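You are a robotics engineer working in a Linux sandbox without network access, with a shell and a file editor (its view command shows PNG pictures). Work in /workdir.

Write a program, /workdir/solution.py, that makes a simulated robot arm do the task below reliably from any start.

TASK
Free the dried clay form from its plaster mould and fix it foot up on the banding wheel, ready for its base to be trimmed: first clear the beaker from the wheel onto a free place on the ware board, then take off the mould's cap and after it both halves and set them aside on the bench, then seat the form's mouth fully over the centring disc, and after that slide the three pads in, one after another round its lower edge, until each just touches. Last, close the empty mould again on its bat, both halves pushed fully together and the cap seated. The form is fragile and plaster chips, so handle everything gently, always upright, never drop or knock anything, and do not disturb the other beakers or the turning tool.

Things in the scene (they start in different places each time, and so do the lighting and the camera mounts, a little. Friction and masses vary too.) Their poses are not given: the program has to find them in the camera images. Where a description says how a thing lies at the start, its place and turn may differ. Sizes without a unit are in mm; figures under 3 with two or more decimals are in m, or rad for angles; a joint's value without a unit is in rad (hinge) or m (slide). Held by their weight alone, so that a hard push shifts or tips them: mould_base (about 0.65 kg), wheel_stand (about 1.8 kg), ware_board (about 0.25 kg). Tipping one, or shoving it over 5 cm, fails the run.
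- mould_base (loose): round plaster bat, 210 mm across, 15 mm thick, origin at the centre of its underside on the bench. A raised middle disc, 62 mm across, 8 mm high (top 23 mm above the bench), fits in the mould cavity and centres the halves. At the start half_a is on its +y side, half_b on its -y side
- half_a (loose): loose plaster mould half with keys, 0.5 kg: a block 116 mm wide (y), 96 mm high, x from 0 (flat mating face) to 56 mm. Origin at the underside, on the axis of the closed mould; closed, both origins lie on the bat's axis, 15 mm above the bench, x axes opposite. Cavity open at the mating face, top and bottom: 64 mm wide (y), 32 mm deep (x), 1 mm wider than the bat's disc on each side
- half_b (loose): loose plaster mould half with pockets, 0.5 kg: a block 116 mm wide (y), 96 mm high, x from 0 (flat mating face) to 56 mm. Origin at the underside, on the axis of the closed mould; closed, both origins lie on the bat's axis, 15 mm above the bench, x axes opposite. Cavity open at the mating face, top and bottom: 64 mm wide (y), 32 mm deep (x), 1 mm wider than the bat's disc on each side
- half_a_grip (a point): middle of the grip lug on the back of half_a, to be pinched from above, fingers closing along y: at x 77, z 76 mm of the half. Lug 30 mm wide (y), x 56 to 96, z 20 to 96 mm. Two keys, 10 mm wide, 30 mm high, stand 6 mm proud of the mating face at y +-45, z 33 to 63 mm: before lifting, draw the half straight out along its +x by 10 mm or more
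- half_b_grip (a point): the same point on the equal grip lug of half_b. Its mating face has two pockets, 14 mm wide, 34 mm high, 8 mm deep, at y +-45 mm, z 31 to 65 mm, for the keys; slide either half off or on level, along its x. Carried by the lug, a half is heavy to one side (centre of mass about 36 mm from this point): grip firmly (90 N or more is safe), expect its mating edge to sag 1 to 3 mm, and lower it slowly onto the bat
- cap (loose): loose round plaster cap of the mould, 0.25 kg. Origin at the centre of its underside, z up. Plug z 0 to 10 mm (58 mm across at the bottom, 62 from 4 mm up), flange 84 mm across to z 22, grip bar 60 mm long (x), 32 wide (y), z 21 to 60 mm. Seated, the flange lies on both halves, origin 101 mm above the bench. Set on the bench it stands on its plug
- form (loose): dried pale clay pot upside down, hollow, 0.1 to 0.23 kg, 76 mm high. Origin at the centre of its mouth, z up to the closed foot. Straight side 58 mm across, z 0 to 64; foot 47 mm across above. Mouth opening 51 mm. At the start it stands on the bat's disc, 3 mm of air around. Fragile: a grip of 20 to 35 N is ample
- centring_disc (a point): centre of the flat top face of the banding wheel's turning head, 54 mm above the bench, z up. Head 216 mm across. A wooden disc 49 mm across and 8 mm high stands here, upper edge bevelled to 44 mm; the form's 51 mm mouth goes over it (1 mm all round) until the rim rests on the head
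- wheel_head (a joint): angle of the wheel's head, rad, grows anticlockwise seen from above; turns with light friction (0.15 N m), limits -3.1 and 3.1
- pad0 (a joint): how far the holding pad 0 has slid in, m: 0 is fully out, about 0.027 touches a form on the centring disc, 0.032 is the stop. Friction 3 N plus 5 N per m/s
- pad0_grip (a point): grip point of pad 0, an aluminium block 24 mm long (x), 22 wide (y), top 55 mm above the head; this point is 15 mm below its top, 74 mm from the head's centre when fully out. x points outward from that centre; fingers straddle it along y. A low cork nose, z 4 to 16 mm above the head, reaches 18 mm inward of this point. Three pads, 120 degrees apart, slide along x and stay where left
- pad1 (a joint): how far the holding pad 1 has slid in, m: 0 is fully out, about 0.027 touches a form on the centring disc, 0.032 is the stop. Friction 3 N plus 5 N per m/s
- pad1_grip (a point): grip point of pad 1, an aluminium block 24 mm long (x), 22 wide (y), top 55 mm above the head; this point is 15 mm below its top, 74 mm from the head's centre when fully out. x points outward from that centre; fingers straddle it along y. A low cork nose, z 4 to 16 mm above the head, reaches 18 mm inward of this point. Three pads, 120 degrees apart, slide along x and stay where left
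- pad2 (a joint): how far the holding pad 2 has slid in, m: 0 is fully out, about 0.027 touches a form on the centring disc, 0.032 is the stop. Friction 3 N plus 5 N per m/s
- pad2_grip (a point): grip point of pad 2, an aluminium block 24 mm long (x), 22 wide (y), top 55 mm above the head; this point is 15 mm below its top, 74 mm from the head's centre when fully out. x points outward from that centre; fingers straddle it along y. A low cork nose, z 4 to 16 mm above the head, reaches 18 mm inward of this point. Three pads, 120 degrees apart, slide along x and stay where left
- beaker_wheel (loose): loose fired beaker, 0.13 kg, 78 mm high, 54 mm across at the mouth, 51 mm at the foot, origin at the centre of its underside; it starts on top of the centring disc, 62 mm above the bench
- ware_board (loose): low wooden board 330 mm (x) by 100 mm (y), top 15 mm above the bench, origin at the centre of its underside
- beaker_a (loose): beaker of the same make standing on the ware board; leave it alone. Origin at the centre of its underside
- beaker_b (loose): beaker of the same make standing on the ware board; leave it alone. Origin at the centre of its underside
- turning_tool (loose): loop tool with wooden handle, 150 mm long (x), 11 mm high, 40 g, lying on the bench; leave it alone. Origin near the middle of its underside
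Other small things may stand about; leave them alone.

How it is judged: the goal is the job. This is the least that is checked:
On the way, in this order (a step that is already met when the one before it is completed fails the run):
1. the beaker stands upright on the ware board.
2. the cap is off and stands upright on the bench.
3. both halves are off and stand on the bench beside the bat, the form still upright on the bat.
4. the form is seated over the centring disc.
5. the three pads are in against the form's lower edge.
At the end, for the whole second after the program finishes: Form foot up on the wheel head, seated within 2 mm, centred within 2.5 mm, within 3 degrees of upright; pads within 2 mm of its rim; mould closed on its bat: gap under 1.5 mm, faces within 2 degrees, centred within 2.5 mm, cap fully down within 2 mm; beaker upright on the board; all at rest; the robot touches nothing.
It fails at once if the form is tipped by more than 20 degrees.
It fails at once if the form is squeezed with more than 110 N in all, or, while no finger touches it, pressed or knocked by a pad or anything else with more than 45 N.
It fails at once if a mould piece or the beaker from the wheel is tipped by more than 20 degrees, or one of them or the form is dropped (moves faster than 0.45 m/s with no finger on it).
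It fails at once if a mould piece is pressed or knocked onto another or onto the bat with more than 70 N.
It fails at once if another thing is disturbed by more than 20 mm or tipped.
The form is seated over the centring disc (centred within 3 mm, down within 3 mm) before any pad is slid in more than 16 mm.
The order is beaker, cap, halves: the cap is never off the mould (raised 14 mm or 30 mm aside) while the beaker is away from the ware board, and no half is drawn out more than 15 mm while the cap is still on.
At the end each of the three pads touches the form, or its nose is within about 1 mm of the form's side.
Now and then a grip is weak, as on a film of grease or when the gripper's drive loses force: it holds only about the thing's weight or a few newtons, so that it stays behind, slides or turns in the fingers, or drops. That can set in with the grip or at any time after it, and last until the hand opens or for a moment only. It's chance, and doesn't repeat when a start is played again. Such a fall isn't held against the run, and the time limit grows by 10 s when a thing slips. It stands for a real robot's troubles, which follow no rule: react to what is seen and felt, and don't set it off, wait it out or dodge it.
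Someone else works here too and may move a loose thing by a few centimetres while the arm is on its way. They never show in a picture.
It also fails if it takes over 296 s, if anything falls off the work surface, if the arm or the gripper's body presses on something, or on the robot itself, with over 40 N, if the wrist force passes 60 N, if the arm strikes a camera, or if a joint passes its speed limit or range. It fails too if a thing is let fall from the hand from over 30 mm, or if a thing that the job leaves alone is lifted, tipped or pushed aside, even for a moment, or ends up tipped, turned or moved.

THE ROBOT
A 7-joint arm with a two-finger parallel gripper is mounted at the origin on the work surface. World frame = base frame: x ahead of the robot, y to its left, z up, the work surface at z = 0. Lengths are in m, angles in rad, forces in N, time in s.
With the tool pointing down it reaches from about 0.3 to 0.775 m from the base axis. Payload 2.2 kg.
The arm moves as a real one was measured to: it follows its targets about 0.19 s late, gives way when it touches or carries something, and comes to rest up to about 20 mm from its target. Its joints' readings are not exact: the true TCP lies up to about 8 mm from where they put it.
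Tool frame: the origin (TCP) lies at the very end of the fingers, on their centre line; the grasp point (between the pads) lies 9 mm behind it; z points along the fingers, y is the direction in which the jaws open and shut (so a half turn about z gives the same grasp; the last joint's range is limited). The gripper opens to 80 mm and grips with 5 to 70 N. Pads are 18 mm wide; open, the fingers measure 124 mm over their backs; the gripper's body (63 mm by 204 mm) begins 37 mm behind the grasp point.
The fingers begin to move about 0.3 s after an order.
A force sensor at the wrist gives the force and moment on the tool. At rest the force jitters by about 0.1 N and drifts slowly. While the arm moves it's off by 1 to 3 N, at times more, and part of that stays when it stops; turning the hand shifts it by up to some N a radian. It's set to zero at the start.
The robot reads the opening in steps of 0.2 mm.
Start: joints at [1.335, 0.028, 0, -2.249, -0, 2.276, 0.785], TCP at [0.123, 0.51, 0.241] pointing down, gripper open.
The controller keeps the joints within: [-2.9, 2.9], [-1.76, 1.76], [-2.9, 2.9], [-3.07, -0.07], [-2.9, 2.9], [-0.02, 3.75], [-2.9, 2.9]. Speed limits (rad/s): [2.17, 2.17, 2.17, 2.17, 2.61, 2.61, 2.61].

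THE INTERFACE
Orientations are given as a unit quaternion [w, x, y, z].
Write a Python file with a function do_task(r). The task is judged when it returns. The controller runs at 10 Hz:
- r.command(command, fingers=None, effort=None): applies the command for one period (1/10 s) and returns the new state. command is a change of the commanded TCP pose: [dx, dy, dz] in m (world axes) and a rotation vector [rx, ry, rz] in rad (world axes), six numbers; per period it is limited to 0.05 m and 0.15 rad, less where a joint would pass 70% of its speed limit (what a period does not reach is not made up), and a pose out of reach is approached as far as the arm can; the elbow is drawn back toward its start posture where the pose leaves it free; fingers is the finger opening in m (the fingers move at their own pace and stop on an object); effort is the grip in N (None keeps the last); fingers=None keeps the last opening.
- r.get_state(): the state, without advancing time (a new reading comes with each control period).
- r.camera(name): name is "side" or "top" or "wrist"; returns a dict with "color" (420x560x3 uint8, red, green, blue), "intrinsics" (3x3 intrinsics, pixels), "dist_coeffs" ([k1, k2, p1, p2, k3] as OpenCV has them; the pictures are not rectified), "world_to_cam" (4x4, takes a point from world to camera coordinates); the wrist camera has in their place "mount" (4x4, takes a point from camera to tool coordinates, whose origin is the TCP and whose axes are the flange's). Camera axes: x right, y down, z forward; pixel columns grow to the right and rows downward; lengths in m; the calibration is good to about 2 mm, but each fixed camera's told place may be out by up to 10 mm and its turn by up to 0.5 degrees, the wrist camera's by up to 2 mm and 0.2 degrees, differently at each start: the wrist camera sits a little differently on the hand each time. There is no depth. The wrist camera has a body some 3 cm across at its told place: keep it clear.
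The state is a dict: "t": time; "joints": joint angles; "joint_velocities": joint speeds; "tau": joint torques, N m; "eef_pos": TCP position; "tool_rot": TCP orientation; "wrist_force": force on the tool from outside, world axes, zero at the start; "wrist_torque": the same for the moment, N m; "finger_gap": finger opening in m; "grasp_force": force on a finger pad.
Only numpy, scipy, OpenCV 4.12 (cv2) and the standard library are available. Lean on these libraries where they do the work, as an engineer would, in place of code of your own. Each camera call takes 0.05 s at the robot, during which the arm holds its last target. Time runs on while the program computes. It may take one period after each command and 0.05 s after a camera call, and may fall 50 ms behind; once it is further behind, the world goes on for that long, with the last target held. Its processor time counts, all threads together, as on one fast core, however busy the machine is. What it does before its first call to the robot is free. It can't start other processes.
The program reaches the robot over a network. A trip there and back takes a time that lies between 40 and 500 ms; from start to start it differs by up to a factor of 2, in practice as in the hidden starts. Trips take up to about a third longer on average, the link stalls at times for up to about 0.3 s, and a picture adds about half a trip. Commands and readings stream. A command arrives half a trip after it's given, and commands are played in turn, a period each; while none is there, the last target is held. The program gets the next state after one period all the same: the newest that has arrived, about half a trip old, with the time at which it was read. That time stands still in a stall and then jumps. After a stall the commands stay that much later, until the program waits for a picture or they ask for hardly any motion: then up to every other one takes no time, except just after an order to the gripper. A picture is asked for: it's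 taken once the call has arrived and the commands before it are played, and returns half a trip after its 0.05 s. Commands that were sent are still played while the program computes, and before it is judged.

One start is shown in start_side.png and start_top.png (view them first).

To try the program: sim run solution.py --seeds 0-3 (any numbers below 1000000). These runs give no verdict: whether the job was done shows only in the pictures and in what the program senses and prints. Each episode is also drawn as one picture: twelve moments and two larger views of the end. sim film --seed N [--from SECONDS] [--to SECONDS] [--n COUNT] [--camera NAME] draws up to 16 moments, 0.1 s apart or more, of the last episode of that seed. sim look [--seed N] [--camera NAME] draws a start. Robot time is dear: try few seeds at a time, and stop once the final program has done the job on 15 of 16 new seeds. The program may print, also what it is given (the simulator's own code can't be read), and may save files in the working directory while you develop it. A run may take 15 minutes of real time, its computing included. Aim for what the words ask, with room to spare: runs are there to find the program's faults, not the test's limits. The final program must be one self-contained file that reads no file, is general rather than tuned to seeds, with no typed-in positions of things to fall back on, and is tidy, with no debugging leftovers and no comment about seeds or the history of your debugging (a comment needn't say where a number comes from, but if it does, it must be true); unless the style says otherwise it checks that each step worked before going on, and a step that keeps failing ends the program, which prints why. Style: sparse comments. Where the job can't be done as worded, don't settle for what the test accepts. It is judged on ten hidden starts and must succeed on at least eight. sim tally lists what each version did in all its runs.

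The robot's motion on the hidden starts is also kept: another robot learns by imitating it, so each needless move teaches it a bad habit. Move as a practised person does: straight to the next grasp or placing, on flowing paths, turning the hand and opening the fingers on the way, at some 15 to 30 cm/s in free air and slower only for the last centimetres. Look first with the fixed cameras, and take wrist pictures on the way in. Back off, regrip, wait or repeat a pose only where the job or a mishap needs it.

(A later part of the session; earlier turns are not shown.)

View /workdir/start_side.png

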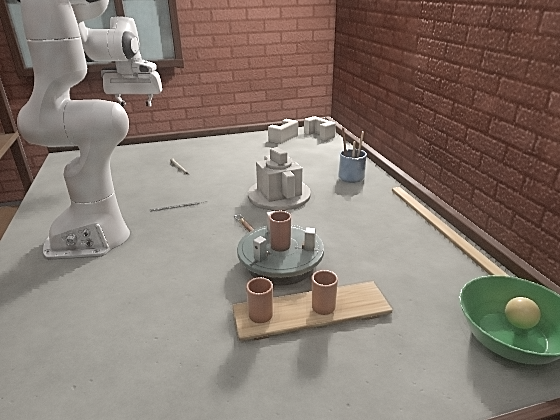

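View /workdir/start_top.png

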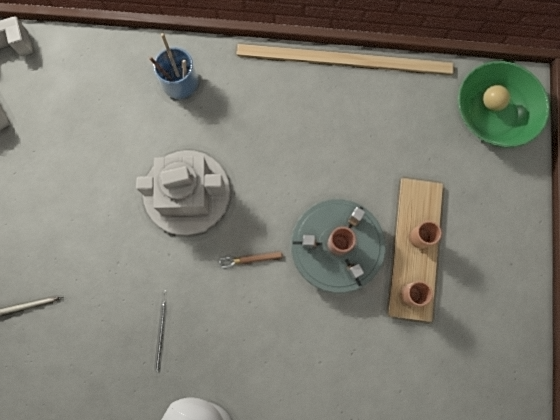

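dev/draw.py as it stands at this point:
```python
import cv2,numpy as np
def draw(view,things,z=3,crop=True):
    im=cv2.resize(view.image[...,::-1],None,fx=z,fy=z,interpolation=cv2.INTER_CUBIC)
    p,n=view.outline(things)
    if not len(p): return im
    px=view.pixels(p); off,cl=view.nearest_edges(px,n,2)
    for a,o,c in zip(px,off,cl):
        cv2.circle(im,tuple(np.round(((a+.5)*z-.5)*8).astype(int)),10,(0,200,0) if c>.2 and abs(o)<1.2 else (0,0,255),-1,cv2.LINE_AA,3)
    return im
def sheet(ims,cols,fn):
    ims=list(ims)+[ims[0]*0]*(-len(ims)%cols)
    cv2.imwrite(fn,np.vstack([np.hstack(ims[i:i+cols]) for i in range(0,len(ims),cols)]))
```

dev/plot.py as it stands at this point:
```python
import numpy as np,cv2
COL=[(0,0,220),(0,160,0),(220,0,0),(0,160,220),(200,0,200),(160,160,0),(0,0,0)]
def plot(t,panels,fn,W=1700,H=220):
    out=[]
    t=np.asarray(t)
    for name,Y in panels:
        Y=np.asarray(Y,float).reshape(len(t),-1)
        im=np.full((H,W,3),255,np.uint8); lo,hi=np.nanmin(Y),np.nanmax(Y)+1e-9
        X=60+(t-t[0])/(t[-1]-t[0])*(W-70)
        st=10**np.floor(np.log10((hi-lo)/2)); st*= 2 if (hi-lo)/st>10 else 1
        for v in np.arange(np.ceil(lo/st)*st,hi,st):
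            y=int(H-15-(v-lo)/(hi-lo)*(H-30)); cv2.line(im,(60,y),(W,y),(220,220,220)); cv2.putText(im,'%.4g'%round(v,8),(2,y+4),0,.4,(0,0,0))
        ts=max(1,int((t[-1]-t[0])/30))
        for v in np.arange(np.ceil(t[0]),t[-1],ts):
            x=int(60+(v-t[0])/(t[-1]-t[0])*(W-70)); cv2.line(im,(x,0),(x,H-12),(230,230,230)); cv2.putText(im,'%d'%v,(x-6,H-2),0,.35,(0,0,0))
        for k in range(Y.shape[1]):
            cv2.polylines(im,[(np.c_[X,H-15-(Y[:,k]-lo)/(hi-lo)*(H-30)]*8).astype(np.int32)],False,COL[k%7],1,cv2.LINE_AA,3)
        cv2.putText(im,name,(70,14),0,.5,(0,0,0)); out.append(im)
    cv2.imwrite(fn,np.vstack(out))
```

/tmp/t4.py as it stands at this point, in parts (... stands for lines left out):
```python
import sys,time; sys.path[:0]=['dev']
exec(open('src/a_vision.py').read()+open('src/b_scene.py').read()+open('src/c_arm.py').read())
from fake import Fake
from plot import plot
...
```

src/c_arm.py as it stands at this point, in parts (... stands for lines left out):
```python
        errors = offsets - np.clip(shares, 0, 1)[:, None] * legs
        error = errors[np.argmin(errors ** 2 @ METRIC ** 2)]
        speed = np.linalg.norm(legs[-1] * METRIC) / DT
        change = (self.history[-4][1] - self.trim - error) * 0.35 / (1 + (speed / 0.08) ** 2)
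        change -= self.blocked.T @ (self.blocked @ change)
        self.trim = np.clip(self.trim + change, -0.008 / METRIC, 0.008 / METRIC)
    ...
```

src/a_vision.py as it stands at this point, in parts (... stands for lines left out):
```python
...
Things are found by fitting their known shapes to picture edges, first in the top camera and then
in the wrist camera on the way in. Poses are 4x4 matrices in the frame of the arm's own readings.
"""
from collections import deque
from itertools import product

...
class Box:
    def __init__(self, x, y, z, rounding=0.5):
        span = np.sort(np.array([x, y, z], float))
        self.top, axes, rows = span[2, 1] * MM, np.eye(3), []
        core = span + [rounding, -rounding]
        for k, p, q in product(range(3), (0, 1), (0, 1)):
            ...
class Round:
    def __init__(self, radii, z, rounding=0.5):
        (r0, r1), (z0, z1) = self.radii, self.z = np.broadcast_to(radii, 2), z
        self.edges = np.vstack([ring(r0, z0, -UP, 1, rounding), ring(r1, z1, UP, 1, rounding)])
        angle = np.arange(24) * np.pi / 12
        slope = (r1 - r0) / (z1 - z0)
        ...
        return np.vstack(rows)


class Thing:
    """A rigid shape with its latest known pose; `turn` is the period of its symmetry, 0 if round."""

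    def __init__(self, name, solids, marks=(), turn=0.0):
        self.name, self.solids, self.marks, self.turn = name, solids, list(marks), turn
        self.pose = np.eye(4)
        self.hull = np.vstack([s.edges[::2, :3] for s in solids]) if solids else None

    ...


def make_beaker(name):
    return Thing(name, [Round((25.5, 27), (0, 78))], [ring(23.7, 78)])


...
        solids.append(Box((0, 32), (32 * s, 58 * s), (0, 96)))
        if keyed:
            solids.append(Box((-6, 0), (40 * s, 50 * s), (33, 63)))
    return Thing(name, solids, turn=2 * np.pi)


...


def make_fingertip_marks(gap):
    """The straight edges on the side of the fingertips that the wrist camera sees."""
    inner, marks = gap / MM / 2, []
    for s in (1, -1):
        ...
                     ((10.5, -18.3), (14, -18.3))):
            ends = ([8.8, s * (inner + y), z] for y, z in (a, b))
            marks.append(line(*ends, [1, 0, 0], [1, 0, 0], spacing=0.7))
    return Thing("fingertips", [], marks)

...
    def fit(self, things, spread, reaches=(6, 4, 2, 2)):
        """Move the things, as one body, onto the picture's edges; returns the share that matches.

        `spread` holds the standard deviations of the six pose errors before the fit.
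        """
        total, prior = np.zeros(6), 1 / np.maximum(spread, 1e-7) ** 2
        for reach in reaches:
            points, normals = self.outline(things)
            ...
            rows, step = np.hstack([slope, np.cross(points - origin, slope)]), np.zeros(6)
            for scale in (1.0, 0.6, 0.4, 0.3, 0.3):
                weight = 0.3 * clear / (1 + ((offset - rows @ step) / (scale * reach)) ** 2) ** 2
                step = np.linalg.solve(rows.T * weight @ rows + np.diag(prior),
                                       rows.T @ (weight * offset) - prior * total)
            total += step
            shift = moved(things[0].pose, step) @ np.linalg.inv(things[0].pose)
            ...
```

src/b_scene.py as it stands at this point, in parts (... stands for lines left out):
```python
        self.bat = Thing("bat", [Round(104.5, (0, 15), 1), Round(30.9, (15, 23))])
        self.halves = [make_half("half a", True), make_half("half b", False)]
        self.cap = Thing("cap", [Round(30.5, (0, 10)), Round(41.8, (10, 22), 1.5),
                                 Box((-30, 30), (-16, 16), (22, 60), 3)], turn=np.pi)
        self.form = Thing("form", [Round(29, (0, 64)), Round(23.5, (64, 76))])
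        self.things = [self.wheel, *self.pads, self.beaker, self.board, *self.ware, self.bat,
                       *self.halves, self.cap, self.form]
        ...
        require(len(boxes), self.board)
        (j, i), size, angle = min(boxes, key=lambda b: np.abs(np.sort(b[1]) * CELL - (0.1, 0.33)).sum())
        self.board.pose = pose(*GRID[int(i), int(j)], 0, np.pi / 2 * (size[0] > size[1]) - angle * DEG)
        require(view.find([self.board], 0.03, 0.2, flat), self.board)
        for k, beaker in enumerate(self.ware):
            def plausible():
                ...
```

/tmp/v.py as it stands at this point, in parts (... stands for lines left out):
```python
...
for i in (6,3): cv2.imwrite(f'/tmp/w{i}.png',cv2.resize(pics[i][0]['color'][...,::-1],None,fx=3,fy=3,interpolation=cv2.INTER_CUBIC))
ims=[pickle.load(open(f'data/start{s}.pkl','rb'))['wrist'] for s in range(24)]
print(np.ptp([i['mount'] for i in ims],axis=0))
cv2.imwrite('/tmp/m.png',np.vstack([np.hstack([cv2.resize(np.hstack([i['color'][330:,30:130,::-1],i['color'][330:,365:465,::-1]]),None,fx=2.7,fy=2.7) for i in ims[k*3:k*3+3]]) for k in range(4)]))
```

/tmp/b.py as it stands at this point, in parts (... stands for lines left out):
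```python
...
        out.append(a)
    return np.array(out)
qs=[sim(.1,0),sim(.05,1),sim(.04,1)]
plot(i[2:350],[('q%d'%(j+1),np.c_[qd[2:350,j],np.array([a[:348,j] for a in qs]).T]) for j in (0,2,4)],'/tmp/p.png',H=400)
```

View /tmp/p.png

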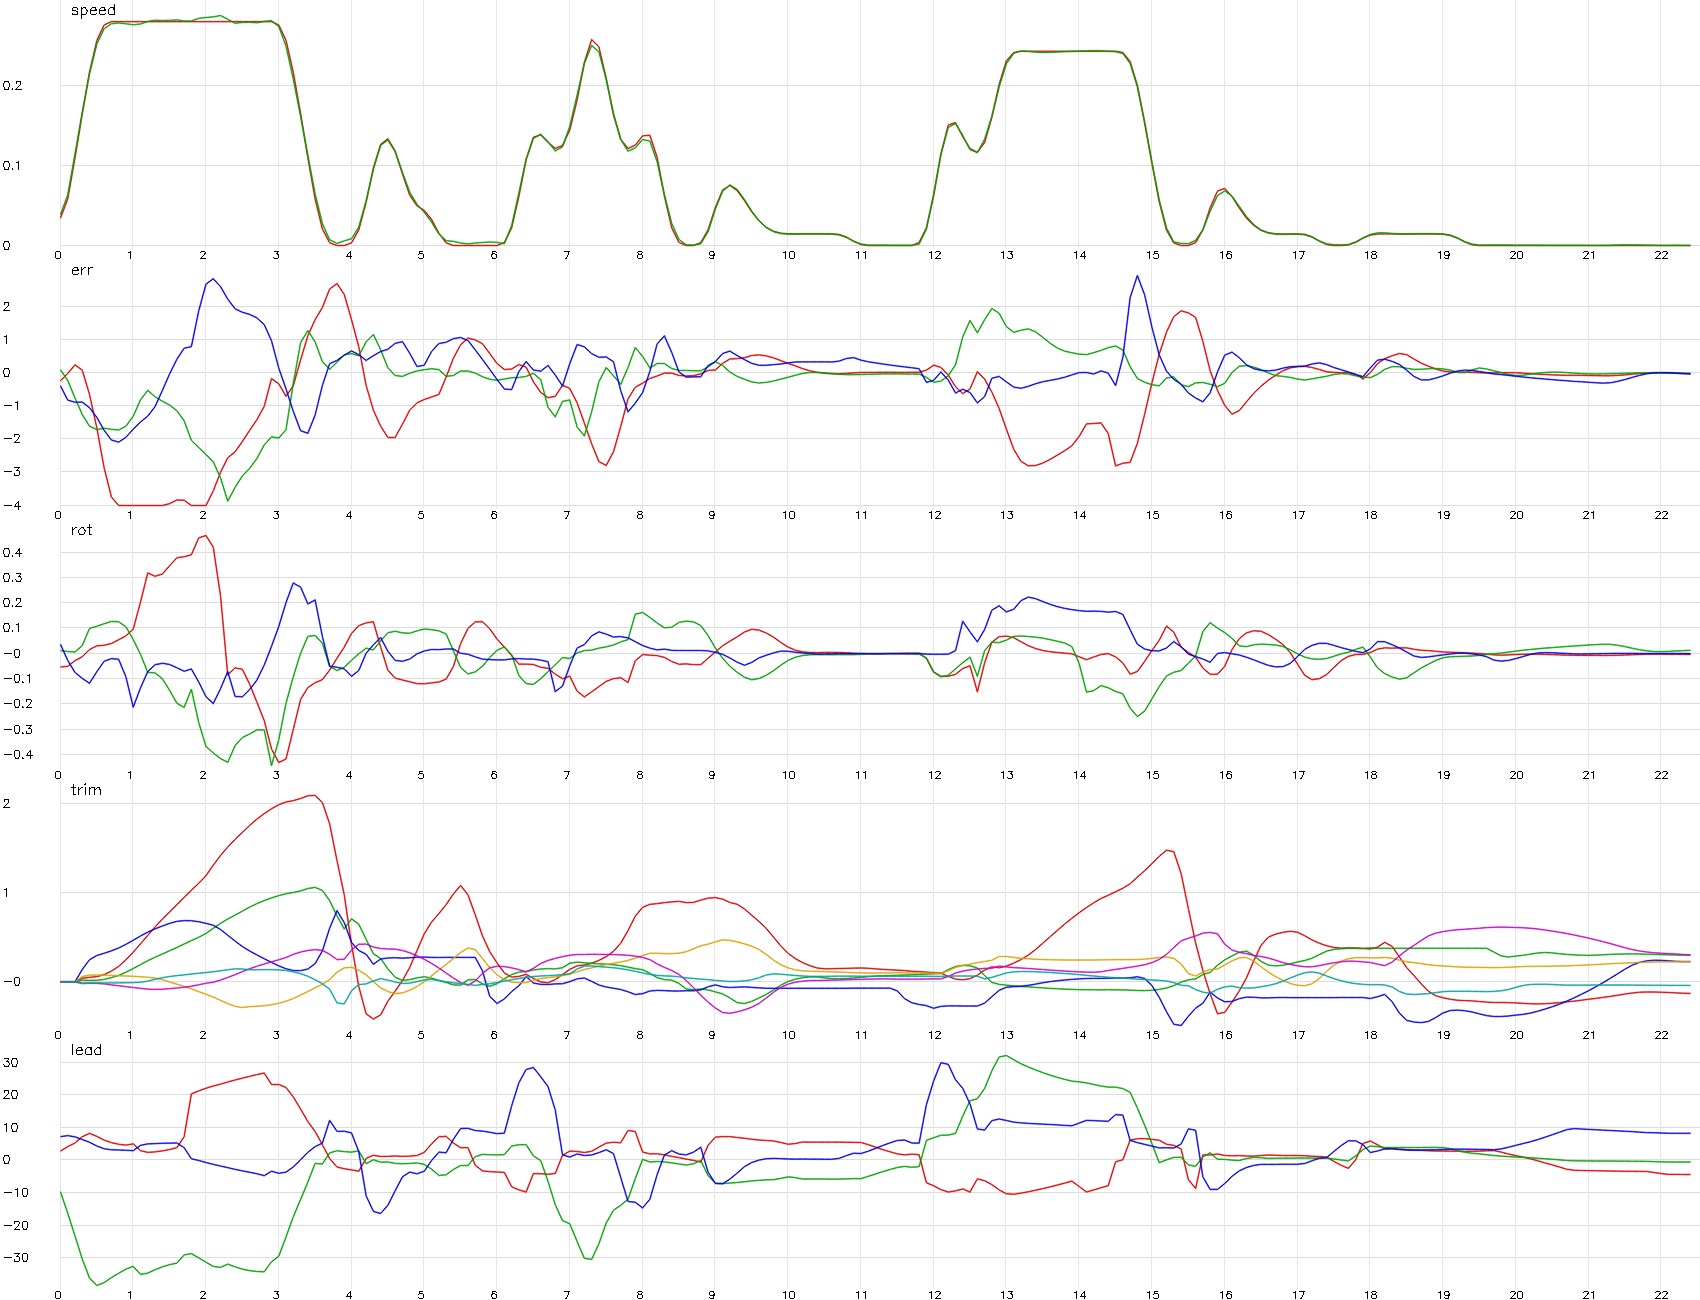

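```bash
cd /workdir; python3 - <<'E'
import re
def sub(f,a,b,n=1):
    s=open(f).read(); assert a in s,(f,a); open(f,'w').write(s.replace(a,b))
V='src/a_vision.py';B='src/b_scene.py';C='src/c_arm.py'
sub(C,"(speed / 0.08) ** 2)","(speed / 0.07) ** 4)")
sub(V,"self.top, axes, rows = span[2, 1] * MM, np.eye(3), []","self.block = np.r_[span[:2].mean(1), np.ptp(span[:2], axis=1) / 2, 0, span[2, 0]] * MM\n        axes, rows = np.eye(3), []")
sub(V,"        self.edges = np.vstack([ring(r0","        self.block = np.array([0, 0, 0, 0, max(r0, r1), z0]) * MM\n        self.edges = np.vstack([ring(r0")
sub(V,'''    def __init__(self, name, solids, marks=(), turn=0.0):
        self.name, self.solids, self.marks, self.turn = name, solids, list(marks), turn
''','''    def __init__(self, name, solids, marks=(), turn=0.0, grip=None):
        self.name, self.solids, self.marks, self.turn, self.grip = name, solids, list(marks), turn, grip
''')
sub(V,"class Thing:",'''# Where the fingertips go and where the weight acts (thing's frame), sizes in m, forces in N.
Grip = namedtuple("Grip", "x z width opening effort weight centre")


class Thing:''')
sub(V,"import deque","import deque, namedtuple")
sub(V,"[ring(23.7, 78)])","[ring(23.7, 78)],\n                 grip=Grip(0.0, 0.055, 0.0535, 0.08, 25, 1.3, 0.0))")
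sub(V,"solids, turn=2 * np.pi)","solids, turn=2 * np.pi, grip=Grip(0.075, 0.067, 0.03, 0.054, 70, 4.9, 0.041))")
sub(B,"(22, 60), 3)], turn=np.pi)","(22, 60), 3)],\n                         turn=np.pi, grip=Grip(0.0, 0.034, 0.032, 0.056, 45, 2.5, 0.0))")
sub(B,"Round(23.5, (64, 76))])","Round(23.5, (64, 76))],\n                          grip=Grip(0.0, 0.042, 0.058, 0.08, 28, 1.6, 0.0))")
sub(V,"total, prior = np.zeros(6), 1 / np.maximum(spread, 1e-7) ** 2","axes = np.kron(np.eye(2), things[0].pose[:3, :3])\n        total, prior = np.zeros(6), axes / np.maximum(spread, 1e-6) ** 2 @ axes.T")
sub(V,"+ np.diag(prior),\n                                       rows.T @ (weight * offset) - prior * total)","+ prior, rows.T @ (weight * offset) - prior @ total)")
sub(V,"six pose errors before the fit.","six pose errors, in the first thing's axes.")
sub(B,"require(view.find([self.board], 0.03, 0.2, flat), self.board)","require(view.find([self.board], 0.01, 0.1, flat), self.board)")
E
cat > src/d_job.py <<'E'


# ---------------------------------------------------------------- the job

FAST, CARRY, NEAR, TOUCH = 0.28, 0.22, 0.09, 0.016  # m/s
SIDE_ROOM, HEAD_ROOM = 0.017, 0.022
WRIST_RANGE = (-1.9, 3.4)  # hand yaw relative to the direction from the base
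TIP = 0.0088  # from the TCP to the side of the fingertips
TRIES = 4


def levelled(T):
    return pose(*T[:3, 3], yaw_of(T))


def raised(point, height):
    return point + [0, 0, height, 0, 0, 0]


def block_gaps(points, blocks, obstacles):
    """Level distance and headroom between obstacle points and each block of the hand at each path point."""
    points, obstacles = np.float32(points), np.float32(obstacles)
    dx, dy = obstacles[:, 0] - points[:, :1], obstacles[:, 1] - points[:, 1:2]
    c, s = np.cos(points[:, 5:]), np.sin(points[:, 5:])
    x, y = c * dx + s * dy, c * dy - s * dx
    for cx, cy, hx, hy, radius, bottom in np.float32(blocks):
        out_x, out_y = np.maximum(abs(x - cx) - hx, 0), np.maximum(abs(y - cy) - hy, 0)
        yield np.sqrt(out_x ** 2 + out_y ** 2) - radius, points[:, 2:3] + bottom - obstacles[:, 2]


class Job:
    def __init__(self, robot):
        self.scene = Scene()
        self.robot, self.arm = robot, Arm(robot)
        self.held, self.in_hand = None, np.eye(4)
        self.mount_fix = np.eye(4)
        self.bench = 0.0
        self.registered = False

    # ------------------------------------------------------------ looking

    def survey(self):
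        top, wrist = self.robot.camera("top"), self.robot.camera("wrist")
        self.scene.survey(View(top, np.linalg.inv(top["world_to_cam"]), []))
        view, tips = View(wrist, np.array(wrist["mount"]), []), make_fingertip_marks(self.arm.gap)
        trials = []
        for y, z in product((-1.5 * MM, 0, 1.5 * MM), (-2 * MM, 0, 2 * MM)):
            tips.pose = pose(0, y, z)
            trials.append((view.fit([tips], spread(2, 2, 0, 0), (5, 3, 2, 2)), tips.pose))
        score, shift = max(trials, key=lambda trial: trial[0])
        if score > 0.6:
            self.mount_fix = np.linalg.inv(shift)

    def see(self):
        shot = self.robot.camera("wrist")
        self.arm.state = self.robot.get_state()
        self.seen_from, fingers = self.arm.pose, make_fingers(self.arm.gap)
        fingers.pose = self.seen_from @ FLIP
        if self.held:
            self.held.pose = self.seen_from @ self.in_hand
        near = [t for t in self.scene.things if apart(t.pose, fingers.pose) < 0.3]
        return View(shot, fingers.pose @ self.mount_fix @ shot["mount"], [fingers, *near])

    def locate(self, view, things, riders=(), span=0.055, turn=0.3):
        """Find things that stand together; the riders are moved with them."""
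        first = things[0]
        before, everything = first.pose, [*things, *riders]
        for thing in everything:
            thing.pose = levelled(before) @ np.linalg.inv(before) @ thing.pose
        before, turning = first.pose, any(t.turn for t in things)
        view.blockers = [t for t in view.blockers if t not in riders]
        score = view.find(things, span, turn * turning, spread(yaw=6 * turning))
        for rider in riders:
            rider.pose = first.pose @ np.linalg.inv(before) @ rider.pose
        view.blockers += riders
        if score < 0.35:
            back = before @ np.linalg.inv(first.pose)
            for thing in everything:
                thing.pose = back @ thing.pose
            raise Mishap(f"the {first.name} is not seen where it should be")

    def standing_on(self, base, radius):
        return [t for t in self.scene.things if t not in (base, self.held) and apart(t.pose, base.pose) < radius]

    def locate_wheel(self, view):
        scene, wheel = self.scene, self.scene.wheel
        before = wheel.pose
        self.locate(view, [wheel], self.standing_on(wheel, 0.04))
        for k, pad in enumerate(scene.pads):
            trials = []
            for slide in self.slide_of(k) + np.array([0, -4, 4]) * MM:
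                pad.pose = wheel.pose @ pose(yaw=k * THIRD) @ pose(-slide)
                trials.append((view.fit([pad], np.array([2 * MM, 0, 0, 0, 0, 0]), (4, 2)), pad.pose))
            pad.pose = max(trials, key=lambda trial: trial[0])[1]
        if not self.registered and apart(before, wheel.pose) < 0.022:
            shift = wheel.pose[:3, 3] - before[:3, 3]
            scene.clutter += shift
            for thing in scene.things:
                if apart(thing.pose, wheel.pose) > 0.1:
                    thing.pose = moved(thing.pose, shift)
        self.registered = True

    def slide_of(self, k):
        return -apply(np.linalg.inv(self.scene.pads[k].pose), self.scene.wheel.pose[:3, 3])[0] * -1

    def locate_mould(self, view):
        scene = self.scene
        stack = self.standing_on(scene.bat, 0.012)
        shown = [t for t in stack if t in scene.halves or (t is scene.form and len(stack) == 1)]
        self.locate(view, [scene.bat, *shown], [t for t in stack if t not in shown])
        self.bench = scene.bat.pose[2, 3]

    def locate_alone(self, view, thing):
        """Refine a thing whose support has just been found, or search for it afresh."""
        scene = self.scene
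        if apart(thing.pose, scene.wheel.pose) < 0.12:
            self.locate_wheel(view)
        elif apart(thing.pose, scene.bat.pose) < 0.012:
            self.locate_mould(view)
            start = thing.pose
            if view.find([thing], 4 * MM, 0.2 * (thing is scene.cap), spread(3, 1, 0.2, 6 * bool(thing.turn))) > 0.45:
                return
            thing.pose = start
        self.locate(view, [thing], turn=0.5)

    def check_in_hand(self, view):
        """Measure how the held thing sits in the fingers."""
        thing = self.held
        score = view.fit([thing], np.array([2 * MM, 0.3 * MM, MM, 0.1 * DEG, DEG, 0.1 * DEG]), (5, 3, 2, 2))
        if score < 0.4:
            raise Mishap(f"the {thing.name} has slipped in the fingers")
        self.in_hand = np.linalg.inv(self.seen_from) @ thing.pose

    # ------------------------------------------------------------ planning

    def blocks(self, opening):
        """The hand and its load as rounded blocks: centre x and y, half sizes, radius, underside."""
        blocks = [[0, 0, TIP, opening / 2 + 0.015, 0, 0], [0, 0, 0.011, opening / 2 + 0.027, 0, 0.018],
                  [0, 0, 0.032, 0.102, 0, 0.046], [0.084, -0.009, 0, 0, 0.02, 0.075]]
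        for solid in self.held.solids if self.held else ():
            x, y, z = apply(self.in_hand, solid.block[[0, 1, 5]])
            blocks.append([x, y, *solid.block[2:5], z])
        return np.array(blocks)

    def obstacles(self, points):
        """The highest point in each centimetre square near the path points."""
        found = np.vstack([self.scene.clutter] + [apply(t.pose, t.hull) for t in self.scene.things
                                                  if t is not self.held])
        low, high = points[:, :2].min(0) - 0.17, points[:, :2].max(0) + 0.17
        found = found[((found[:, :2] > low) & (found[:, :2] < high)).all(1)]
        found = found[np.argsort(-found[:, 2])]
        cells = np.floor(found[:, :2] / 0.01) @ (1, 1000)
        return np.vstack([found[np.unique(cells, return_index=True)[1]], [9, 9, 0]])

    def safe_height(self, points, opening):
        blocks = self.blocks(opening)
        height = np.full(len(points), self.bench - blocks[:, 5].min())
        for distance, headroom in block_gaps(points, blocks, self.obstacles(points)):
            height = np.maximum(height, points[:, 2] - np.where(distance < SIDE_ROOM, headroom, 1).min(1))
        return height + HEAD_ROOM

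    def room(self, points, opening):
        gaps = block_gaps(points, self.blocks(opening), self.obstacles(points))
        return np.min([np.maximum(distance, 2.2 * headroom).min(1) for distance, headroom in gaps], axis=0)

    def clear_of_things(self, point):
        return raised(point, max(self.safe_height(point[None], self.arm.gap)[0] - point[2], 0))

    def route(self, start, goal, speed, opening=0.0):
        """Legs of a taut path over whatever stands between two points."""
        count = int(np.linalg.norm(((goal - start) * METRIC)[[0, 1, 5]]) / 0.008) + 2
        points = np.linspace(start, goal, count)
        heights = np.maximum(self.safe_height(points, max(opening, self.arm.gap)), points[:, 2])
        points[:, 2], legs, k = heights, [], 0
        while True:
            legs.append((points[k], speed, 0.04))
            if k == count - 1:
                return legs + [(goal, speed, 0.02)]
            slopes = (heights[k + 1:] - heights[k]) / np.arange(1, count - k)
            k += np.nonzero(slopes > slopes.max() - 1e-5)[0][-1] + 1

    def hand_point(self, T, period=2 * np.pi, near=None):
        """Path point for a hand pose; of the yaws a period apart, the nearest that the wrist allows."""
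        near = self.arm.point[5] if near is None else near
        point = as_point(T, near)
        yaws = point[5] + np.arange(-3, 4) * period
        turned = yaws - np.arctan2(point[1], point[0])
        point[5] = yaws[np.argmin(abs(yaws - near) + 10 * ((turned < WRIST_RANGE[0]) | (turned > WRIST_RANGE[1])))]
        return point

    def placing_point(self, T):
        """Path point that puts the held thing at T, as far as its symmetry cares."""
        return self.hand_point(T @ np.linalg.inv(self.in_hand))

    def bench_spot(self, wish):
        """Path point that stands the held thing on free bench, as near as may be to the wished pose."""
        wish = self.placing_point(pose(*wish[:2, 3], self.bench, yaw_of(wish)))
        offsets = np.array(list(product(np.arange(-0.3, 0.301, 0.012), repeat=2)))
        offsets = offsets[np.argsort(np.linalg.norm(offsets, axis=1))]
        points = wish + np.pad(offsets, ((0, 0), (0, 4)))
        radius = np.linalg.norm(points[:, :2], axis=1)
        centres = points[:, :2] + (as_pose(wish) @ self.in_hand @ pose(self.held.grip.centre))[:2, 3] - wish[:2]
        free = (radius > REACH[0]) & (radius < REACH[1] - 0.02)
        for base in (self.scene.bat, self.scene.wheel):
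            free &= np.linalg.norm(centres - base.pose[:2, 3], axis=1) > 0.16
        for batch in np.array_split(points[free], 20):
            fits = self.room(batch, self.held.grip.opening) > 0.025
            if fits.any():
                return batch[fits.argmax()]
        raise Failure(f"there is no free place on the bench for the {self.held.name}")

    def board_spot(self, yaws):
        """Path point that stands the beaker on the roomiest place of the ware board."""
        board, yaw = self.scene.board, self.arm.point[5]
        spots = apply(board.pose, np.outer(np.arange(-0.12, 0.121, 0.01), (1, 0, 0)) + 0.015 * UP)
        points = np.array([self.placing_point(pose(*spot, turn)) for spot in spots for turn in yaws])
        spacing = np.min([np.linalg.norm(points[:, :2] - t.pose[:2, 3], axis=1) for t in self.scene.ware], axis=0)
        room = np.minimum(self.room(raised(points, 0.001), 0.075), 0.035)
        self.scene.things.remove(board)
        room = np.minimum(self.room(points, 0.075), 0.035)
        self.scene.things.append(board)
        best = np.argmax(room + 0.3 * np.minimum(spacing, 0.11) - 0.005 * abs(points[:, 5] - yaw))
        if room[best] < 0.006:
            raise Failure("there is no free place on the ware board")
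        return points[best]

    # ------------------------------------------------------------ moving

    def watch_grip(self):
        if self.held and self.arm.gap < self.held.grip.width - 0.004:
            raise Mishap(f"the {self.held.name} has slipped from the fingers")

    def move(self, legs, opening=None, limit=10.0, near_end=None):
        """Move in free air; the fingers go to `opening` once the hand has left its starting place."""
        arm = self.arm
        start, usual = arm.point, arm.usual_force()

        def bumped():
            self.watch_grip()
            if opening is not None and np.linalg.norm((arm.point - start)[:3]) > 0.05:
                arm.fingers = opening
            return np.linalg.norm(arm.force - usual + (arm.weight * UP if self.held else 0) * 0) > limit

        if arm.follow(legs, bumped, near_end):
            arm.rest_here(arm.weight)
            raise Mishap("the hand has met something on its way")

    def travel(self, goal, opening=None, first=()):
        start = first[-1][0] if first else self.arm.point
        self.move([*first, *self.route(start, goal, CARRY if self.held else FAST, opening or 0.0)], opening, 15.0)
        if opening is not None:
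            self.arm.fingers = opening

    def pick(self, thing, yaw=None):
        arm, grip = self.arm, thing.grip

        def grasp():
            if not thing.turn:
                thing.pose = pose(*thing.pose[:3, 3], arm.point[5] if yaw is None else yaw)
            return self.hand_point(levelled(thing.pose) @ pose(grip.x, 0, grip.z), np.pi, yaw)

        depth = thing.hull[:, 2].max() - grip.z
        for _ in range(TRIES):
            self.travel(self.clear_of_things(raised(grasp(), depth + 0.04)), grip.opening)
            self.locate_alone(self.see(), thing)
            if np.linalg.norm((grasp() - arm.point)[:2]) < 0.02:
                break

        def close():
            arm.fingers, arm.effort = 0.0, grip.effort

        goal = grasp()
        self.move([(raised(goal, depth + 0.008), 0.15, 0.015), (goal, NEAR, 0)], near_end=close)
        arm.blocked = np.eye(6)
        for _ in range(25):
            gap = arm.gap
            arm.hold()
            if arm.state["grasp_force"] > 0.5 * grip.effort and abs(arm.gap - gap) < 0.0005:
                break
        arm.rest_here()
        arm.blocked = np.zeros((0, 6))
        if abs(arm.gap - grip.width) > 0.004:
            raise Mishap(f"the fingers have missed the {thing.name}")
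        hand = arm.pose
        x, _, z = apply(np.linalg.inv(hand), thing.pose[:3, 3])
        turn = np.pi * np.round(wrap(yaw_of(thing.pose) - yaw_of(hand)) / np.pi) if thing.turn else 0.0
        self.held, self.in_hand = thing, pose(x, 0, z, turn)
        arm.weight, arm.lever = grip.weight, apply(self.in_hand, np.array([grip.centre, 0, 0]))

    def touch_down(self, goal, legs=(), slow=0.009):
        """Lower the load until it stands; returns how far above the goal that is."""
        arm, usual = self.arm, None

        def landed():
            nonlocal usual
            self.watch_grip()
            if arm.point[2] < goal[2] + 0.002:
                arm.blocked = np.eye(6)[[2]]
            if arm.point[2] > goal[2] + slow or usual is None:
                usual = arm.usual_force()[2]
                return arm.force[2] - usual > 5
            return arm.force[2] - usual > 2.0

        legs = [*legs, (raised(goal, slow), NEAR, 0.004), (raised(goal, -0.018), TOUCH, 0)]
        touched = arm.follow(legs, landed)
        arm.rest_here()
        arm.blocked = np.eye(6)
        if not touched:
            raise Mishap(f"the {self.held.name} has not come to stand")
        return arm.point[2] - goal[2]

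    def release(self):
        """Let go, and look at the thing as it stands."""
        arm, thing = self.arm, self.held
        thing.pose = levelled(arm.pose @ self.in_hand)
        arm.fingers, arm.weight, self.held = min(thing.grip.width + 0.02, 0.08), 0.0, None
        for _ in range(20):
            arm.hold()
            if arm.gap > thing.grip.width + 0.002:
                break
        arm.blocked = np.zeros((0, 6))
        view = self.see()
        if view.fit([thing], spread(2, 2, 0.4, 2 * bool(thing.turn)), (5, 3, 2, 2)) < 0.3:
            raise Mishap(f"the {thing.name} does not stand where it was put")
        return view

    def set_down(self, goal, first=()):
        start = first[-1][0] if first else self.arm.point
        legs = self.route(start, raised(goal, 0.02), CARRY)
        if abs(self.touch_down(goal, [*first, *legs])) > 0.008:
            raise Mishap(f"the {self.held.name} has come to stand at the wrong height")
        self.release()

    # ------------------------------------------------------------ the steps

    def clear_beaker(self):
        scene = self.scene
        self.pick(scene.beaker)
        spot = self.board_spot(self.arm.point[5] + np.radians([0, -20, -40, -60, -80]))
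        self.travel(raised(spot, 0.085))
        view = self.see()
        self.check_in_hand(view)
        self.locate(view, [scene.board, *scene.ware], turn=0.15)
        for other in scene.ware:
            view.fit([other], spread(5, 1, 0, 0))
        self.set_down(self.board_spot([self.arm.point[5]]))

    def remove_cap(self):
        scene = self.scene
        self.pick(scene.cap)
        side = np.sign(apply(np.linalg.inv(scene.halves[0].pose), np.zeros(3))[1])
        wish = scene.halves[0].pose @ pose(0.1, 0.15 * side)
        self.set_down(self.bench_spot(pose(*wish[:3, 3], yaw_of(scene.cap.pose))))

    def remove_half(self, half):
        arm = self.arm
        self.pick(half)
        half.pose = levelled(arm.pose @ self.in_hand)
        drawn, away = (self.placing_point(half.pose @ pose(x)) for x in (0.022, 0.044))
        first = [(drawn, 0.04, 0.008), (self.clear_of_things(away), 0.12, 0.02)]
        self.set_down(self.bench_spot(half.pose @ pose(0.1)), first)

    def seat_form(self):
        scene, arm = self.scene, self.arm
        self.pick(scene.form)
        near = np.arctan2(scene.wheel.pose[1, 3], scene.wheel.pose[0, 3]) + 1.0
        yaw = near + wrap(yaw_of(scene.wheel.pose) - near, np.pi / 3)

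        def seat():
            return self.placing_point(pose(*apply(scene.wheel.pose, 0.054 * UP), yaw))

        self.travel(raised(seat(), 0.08))
        for height in (0.018, None):
            view = self.see()
            self.check_in_hand(view)
            self.locate_wheel(view)
            if height:
                self.move([(raised(seat(), 0.06), 0.15, 0.015), (raised(seat(), height), 0.15, 0)])
        if abs(self.touch_down(seat(), slow=0.012)) > 0.003:
            raise Mishap("the form has not gone over the centring disc")
        self.release()

    def push(self, legs, direction, threshold, slow_from):
        """Follow the legs until the force against `direction` has grown by the threshold."""
        arm, usual = self.arm, self.arm.usual_force()

        def met():
            nonlocal usual
            if (arm.point - slow_from)[:3] @ direction < 0:
                usual = arm.usual_force()
            return (usual - arm.force) @ direction > threshold

        met_it = arm.follow(legs, met)
        arm.rest_here()
        arm.blocked = np.zeros((0, 6))
        return met_it

    def slide_pad(self, k, from_pad):
        scene, arm = self.scene, self.arm
        frame = scene.wheel.pose @ pose(yaw=k * THIRD)
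        inward, back = -frame[:3, 0], 0.086 - self.slide_of(k) + TIP

        def at(radius, height=0.096):
            return self.hand_point(levelled(frame) @ pose(radius, 0, height), np.pi)

        behind, home = at(back + 0.009), at(0.059 + TIP)
        above = raised(behind, 0.028)
        if from_pad:
            centre = scene.wheel.pose[:2, 3]
            out = unit(arm.point[:2] - centre)
            middle = (raised(arm.point, 0.028) + above) / 2
            middle[:2] = centre + 0.095 * unit(middle[:2] - centre)
            legs = [(arm.point + [*0.008 * out, 0.002, 0, 0, 0], NEAR, 0.004),
                    (arm.point + [*0.012 * out, 0.028, 0, 0, 0], 0.2, 0.015), (middle, 0.2, 0.04), (above, 0.2, 0.015)]
        else:
            legs = self.route(arm.point, above, FAST)
        self.move([*legs, (behind, 0.12, 0)], 0.0)
        usual = arm.force

        def met():
            if (arm.point - at(back))[:3] @ inward > 0:
                arm.blocked, arm.pushing = np.r_[inward, 0, 0, 0][None], 3.0 * inward
            return (usual - arm.force) @ inward > 6.0 and (arm.point - home)[:3] @ inward > -0.003

        touched = arm.follow([(at(0.063 + TIP), 0.035, 0.002), (at(0.044 + TIP), 0.012, 0)], met)
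        arm.rest_here()
        arm.blocked = np.zeros((0, 6))
        short = (home - arm.point)[:3] @ inward
        print("pad", k, touched, short)
        scene.pads[k].pose = frame @ pose(short - 0.027)

    def slide_pads(self):
        yaw, order = self.arm.point[5], []
        for turn in (0, np.pi / 3, 2 * np.pi / 3):
            order.append(np.argmin([abs(wrap(yaw_of(p.pose) - yaw - turn, np.pi)) for p in self.scene.pads]))
        for n, k in enumerate(order):
            self.slide_pad(k, n > 0)

    def replace_half(self, half, second):
        scene, arm = self.scene, self.arm
        self.pick(half, self.half_yaw)
        yaw = yaw_of(half.pose)

        def at(x):
            turn = yaw_of(scene.halves[0].pose) + np.pi if second else yaw
            return self.placing_point(pose(*apply(scene.bat.pose, 0.015 * UP), turn) @ pose(x))

        self.travel(self.clear_of_things(raised(at(0.04), 0.02)))
        view = self.see()
        self.check_in_hand(view)
        self.locate_mould(view)
        if abs(self.touch_down(at(0.016), [(raised(at(0.018), 0.014), NEAR, 0.005)])) > 0.004:
            raise Mishap(f"{half.name} does not stand on the bat")
        view = self.see()
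        self.check_in_hand(view)
        self.locate_mould(view)
        inward, usual = unit((at(0) - at(0.01))[:3]), arm.force
        arm.blocked, arm.weight = np.array([np.r_[inward, 0, 0, 0], np.eye(6)[2]]), 0.6 * half.grip.weight
        level = lambda p: np.r_[p[:2], arm.point[2], p[3:]]

        def met():
            self.watch_grip()
            return (usual - arm.force) @ inward > (7.0 if second else 5.0)

        touched = arm.follow([(level(at(0.01)), 0.025, 0.002), (level(at(-0.018)), 0.014, 0)], met)
        arm.rest_here()
        arm.blocked = np.eye(6)
        print("half", touched, (at(0) - arm.point)[:3] @ inward)
        self.release()

    def replace_cap(self):
        scene = self.scene
        self.pick(scene.cap)
        yaw = yaw_of(scene.cap.pose)

        def seat():
            return self.placing_point(pose(*np.mean([apply(h.pose, 0.086 * UP) for h in scene.halves], axis=0), yaw))

        self.travel(raised(seat(), 0.035))
        view = self.see()
        self.check_in_hand(view)
        self.locate_mould(view)
        if abs(self.touch_down(seat(), slow=0.013)) > 0.003:
            raise Mishap("the cap has not gone in")
        self.release()

    def run(self):
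        scene = self.scene
        self.survey()
        self.clear_beaker()
        self.remove_cap()
        for half in scene.halves:
            self.remove_half(half)
        self.half_yaw = self.arm.point[5]
        self.seat_form()
        self.slide_pads()
        for k, half in enumerate(scene.halves):
            self.replace_half(half, k == 1)
        self.replace_cap()
        self.move([(raised(self.arm.point, 0.07), 0.2, 0)])
        self.see()


def do_task(r):
    try:
        Job(r).run()
    except (Failure, Mishap) as why:
        print("Stopped:", why)
E
cat > dev/tail.py <<'E'


import pickle, hashlib, time, traceback, sys as _sys
_L = dict(ticks=[], views=[], events=[])
_J = []
def _pp(T):
    p = as_point(T, 0)
    return "[%.1f %.1f %.1f | %.2f %.2f %.1f]" % (*p[:3] * 1e3, *p[3:] / DEG)
def _ev(s): _L['events'].append((_J[0].arm.state['t'] if _J else 0, s))
_step = Arm.step
def _s(self, p, a):
    _step(self, p, a)
    _L['ticks'].append((p, self.trim, self.state, self.weight, self.fingers, self.drag, _J[0].held.name if _J[0].held else ''))
Arm.step = _s
_vi = View.__init__
def _v(self, shot, camera, blockers):
    _vi(self, shot, camera, blockers)
    j = _J[0]
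    self.rec = dict(shot=shot, camera=camera, t=j.arm.state['t'], state=j.arm.state, before=[t.pose for t in j.scene.things], names=[t.name for t in j.scene.things], held=j.held.name if j.held else None, fits=[], depth=0)
    _L['views'].append(self.rec); _ev('VIEW %d' % (len(_L['views']) - 1))
View.__init__ = _v
def _wrapfit(name):
    f = getattr(View, name)
    def g(self, things, *a, **k):
        self.rec['depth'] += 1; b = things[0].pose
        s = f(self, things, *a, **k)
        self.rec['depth'] -= 1
        if not self.rec['depth'] and things[0].name != 'fingertips':
            self.rec['fits'].append(([t.name for t in things], [t.pose for t in things], s))
            if not things[0].name.startswith('pad'):
                d = twist_to(things[0].pose, b)
                _ev('  %s %s %.2f %s d=[%.1f %.1f %.1f | %.2f %.2f %.1f]' % (name, '+'.join(t.name[:6] for t in things), s, _pp(things[0].pose), *d[:3] * 1e3, *d[3:] / DEG))
        return s
    setattr(View, name, g)
_wrapfit('fit'); _wrapfit('find')
def _wrapjob(name):
    f = getattr(Job, name)
    def g(self, *a, **k):
        r = f(self, *a, **k)
        _ev('%s -> %s' % (name, _pp(self.in_hand) + ' gap %.1f' % (self.arm.gap * 1e3) if name in ('pick', 'check_in_hand') else r if not isinstance(r, float) else '%.1f mm' % (r * 1e3)))
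        return r
    setattr(Job, name, g)
for _n in ('pick', 'check_in_hand', 'touch_down'): _wrapjob(_n)
_ji = Job.__init__
def _j(self, r): _ji(self, r); _J.append(self)
Job.__init__ = _j
_print = print
def print(*a): _print('%.1f' % _J[0].arm.state['t'], *a); _ev('PRINT ' + ' '.join(map(str, a)))
_do = do_task
def do_task(r):
    try: _do(r)
    except Exception: _print(traceback.format_exc())
    finally:
        h = hashlib.md5(np.asarray(_L['views'][0]['shot']['world_to_cam']).tobytes()).hexdigest()[:6]
        _print('ID', h)
        pickle.dump(_L, open('/workdir/data/run_%s.pkl' % h, 'wb'))
E
cat > dev/go.sh <<'E'
#!/bin/bash
cd /workdir
cat src/a_vision.py src/b_scene.py src/c_arm.py src/d_job.py > solution.py
cat solution.py $EXTRA dev/tail.py > dev/logged.py
sim run dev/logged.py --seeds $1 > /tmp/o.txt 2>&1
python3 - <<'F'
import re,os
t=open('/tmp/o.txt').read(); print(t)
for blk in re.split(r'(?m)^(?=seed \d+:)',t):
    m=re.match(r'seed (\d+):.*?ID (\w+)',blk,re.S)
    if m: os.replace(f'data/run_{m[2]}.pkl',f'data/run{m[1]}.pkl')
F
E
chmod +x dev/go.sh
cat > dev/show.py <<'E'
import sys,pickle; sys.path[:0]=['/workdir/dev','/workdir']
from solution import *
from draw import *
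from plot import plot
np.set_printoptions(precision=2,suppress=True,linewidth=170)
def load(s): return pickle.load(open(f'/workdir/data/run{s}.pkl','rb'))
def hand(s):
    T=pose(*s['eef_pos']);T[:3,:3]=Rotation.from_quat(s['tool_rot'],scalar_first=True).as_matrix();return T@FLIP
def rebuild(rec,after=True):
    S=Scene();by={}
    for t in S.things: by.setdefault(t.name,[]).append(t)
    cnt={}
    for n,T in zip(rec['names'],rec['before']): by[n][cnt.get(n,0)].pose=T;cnt[n]=cnt.get(n,0)+1
    f=make_fingers(rec['state']['finger_gap']);f.pose=hand(rec['state'])@FLIP
    shown=set()
    for names,Ts,s in rec['fits']:
        for n,T in zip(names,Ts):
            if n in by:
                t=min(by[n],key=lambda t:apart(t.pose,T)); shown.add(t)
                if after: t.pose=T
    return S,View(rec['shot'],rec['camera'],[f,*S.things]),list(shown)
if __name__=='__main__':
    L=load(sys.argv[1]);mode=sys.argv[2];a=sys.argv[3:]
    if mode=='ev':
        for t,s in L['events']:
            if not a or float(a[0])<=t<=float(a[1]): print('%.1f'%t,s)
    if mode=='v':
        ids=[int(x) for x in a] or list(range(2,len(L['views'])));z=3 if len(ids)==1 else 1.6 if len(ids)<=4 else 1
        ims=[]
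        for i in ids:
            S,v,sh=rebuild(L['views'][i]);im=draw(v,sh or S.things,z);cv2.putText(im,str(i),(5,20),0,.7,(0,255,255),2);ims.append(im)
        sheet(ims,1 if len(ids)==1 else 2 if len(ids)<=4 else 3,'/tmp/m.png')
    if mode=='p':
        K=[k for k in L['ticks'] if not a or float(a[0])<=k[2]['t']<=float(a[1])]
        t=np.array([k[2]['t'] for k in K]);p=np.array([k[0] for k in K]);m=np.array([as_point(hand(k[2]),k[0][5]) for k in K]);g=lambda n:np.array([k[2][n] for k in K])
        pd=np.vstack([p[:1]]*3+[p[:-3]])
        sp=np.linalg.norm(np.diff(m[:,:3],axis=0,prepend=m[:1,:3]),axis=1)/np.maximum(np.diff(t,prepend=0),.05)
        plot(t,[('z,speed',np.c_[m[:,2],sp]),('err',np.clip((m-pd)[:,:3]*1e3,-5,5)),('rot',np.clip((m-pd)[:,3:]/DEG,-1,1)),('trim',np.array([k[1] for k in K])*METRIC*1e3),('F',g('wrist_force')),('T',g('wrist_torque')),('gap,gf',np.c_[g('finger_gap')*1e3,g('grasp_force')])],'/tmp/p.png',W=1900)
E
dev/go.sh 0; python3 dev/show.py 0 ev
```

```text
seed 0: ran (10.61 s, 0.78 s of it while the program computed)
  peaks (forces smoothed over 0.04 s; joint_speed as a share of its limit): {'wrist_N': 1.96, 'joint_speed': 0.43}
  printed:
    9.2 Stopped: the beaker has slipped in the fingers
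    ID 1bd090
seed 0 drawn, picture: /workdir/pics/film_28_0.png
1 run

0.0 VIEW 0
0.0   find head+beaker 0.63 [484.2 -277.9 -0.0 | 0.00 -0.00 0.0] d=[-55.8 -277.9 -0.0 | 0.00 -0.00 0.0]
0.0   find wheel+pad 0+pad 1+pad 2 0.53 [484.4 -278.3 -0.0 | 0.00 0.00 17.9] d=[0.1 -0.4 0.0 | -0.00 0.00 17.9]
0.0   find bat+half a+half b 0.52 [547.4 49.4 -0.0 | 0.00 0.00 75.3] d=[-2.6 -0.6 -0.0 | 0.00 0.00 -14.7]
0.0   find bat+half a+half b 0.36 [539.8 50.3 -0.0 | 0.00 -0.00 70.8] d=[9.8 0.3 -0.0 | 0.00 -0.00 -19.2]
0.0   find bat+half a+half b 0.21 [593.6 63.4 0.0 | -0.00 -0.00 94.7] d=[-1.4 -1.6 0.0 | -0.00 -0.00 4.7]
0.0   find cap 0.64 [546.6 50.2 101.0 | 0.00 0.00 72.9] d=[-0.8 0.7 -0.0 | -0.00 -0.00 -2.4]
0.0   find ware b 0.83 [502.0 -457.9 -0.0 | 0.00 0.00 -2.2] d=[2.0 -0.4 -0.0 | 0.00 0.00 0.4]
0.0   find beaker 0.63 [571.3 -465.1 15.0 | 0.00 0.00 -2.2] d=[69.3 -7.1 0.0 | 0.00 0.00 0.0]
0.0   find beaker 0.48 [386.2 -452.1 15.0 | 0.00 0.00 -2.2] d=[-115.8 5.8 -0.0 | 0.00 -0.00 0.0]
0.0 VIEW 1
5.1 VIEW 2
5.1   find wheel 0.48 [480.7 -285.6 1.7 | -0.32 0.25 19.8] d=[-3.7 -7.3 1.7 | -0.31 0.26 1.9]
5.1   find beaker 0.79 [482.0 -284.0 63.1 | -0.06 -0.05 78.4] d=[1.3 0.8 -0.6 | -0.06 -0.05 -0.0]
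6.8 pick -> [-0.8 0.0 -54.0 | 0.00 0.00 0.0] gap 53.7
9.2 VIEW 3
9.2   fit beaker 0.32 [458.7 -464.4 101.4 | 0.26 -0.58 36.6] d=[0.5 0.3 0.2 | 0.39 -0.50 0.0]
9.2 PRINT Stopped: the beaker has slipped in the fingers
```

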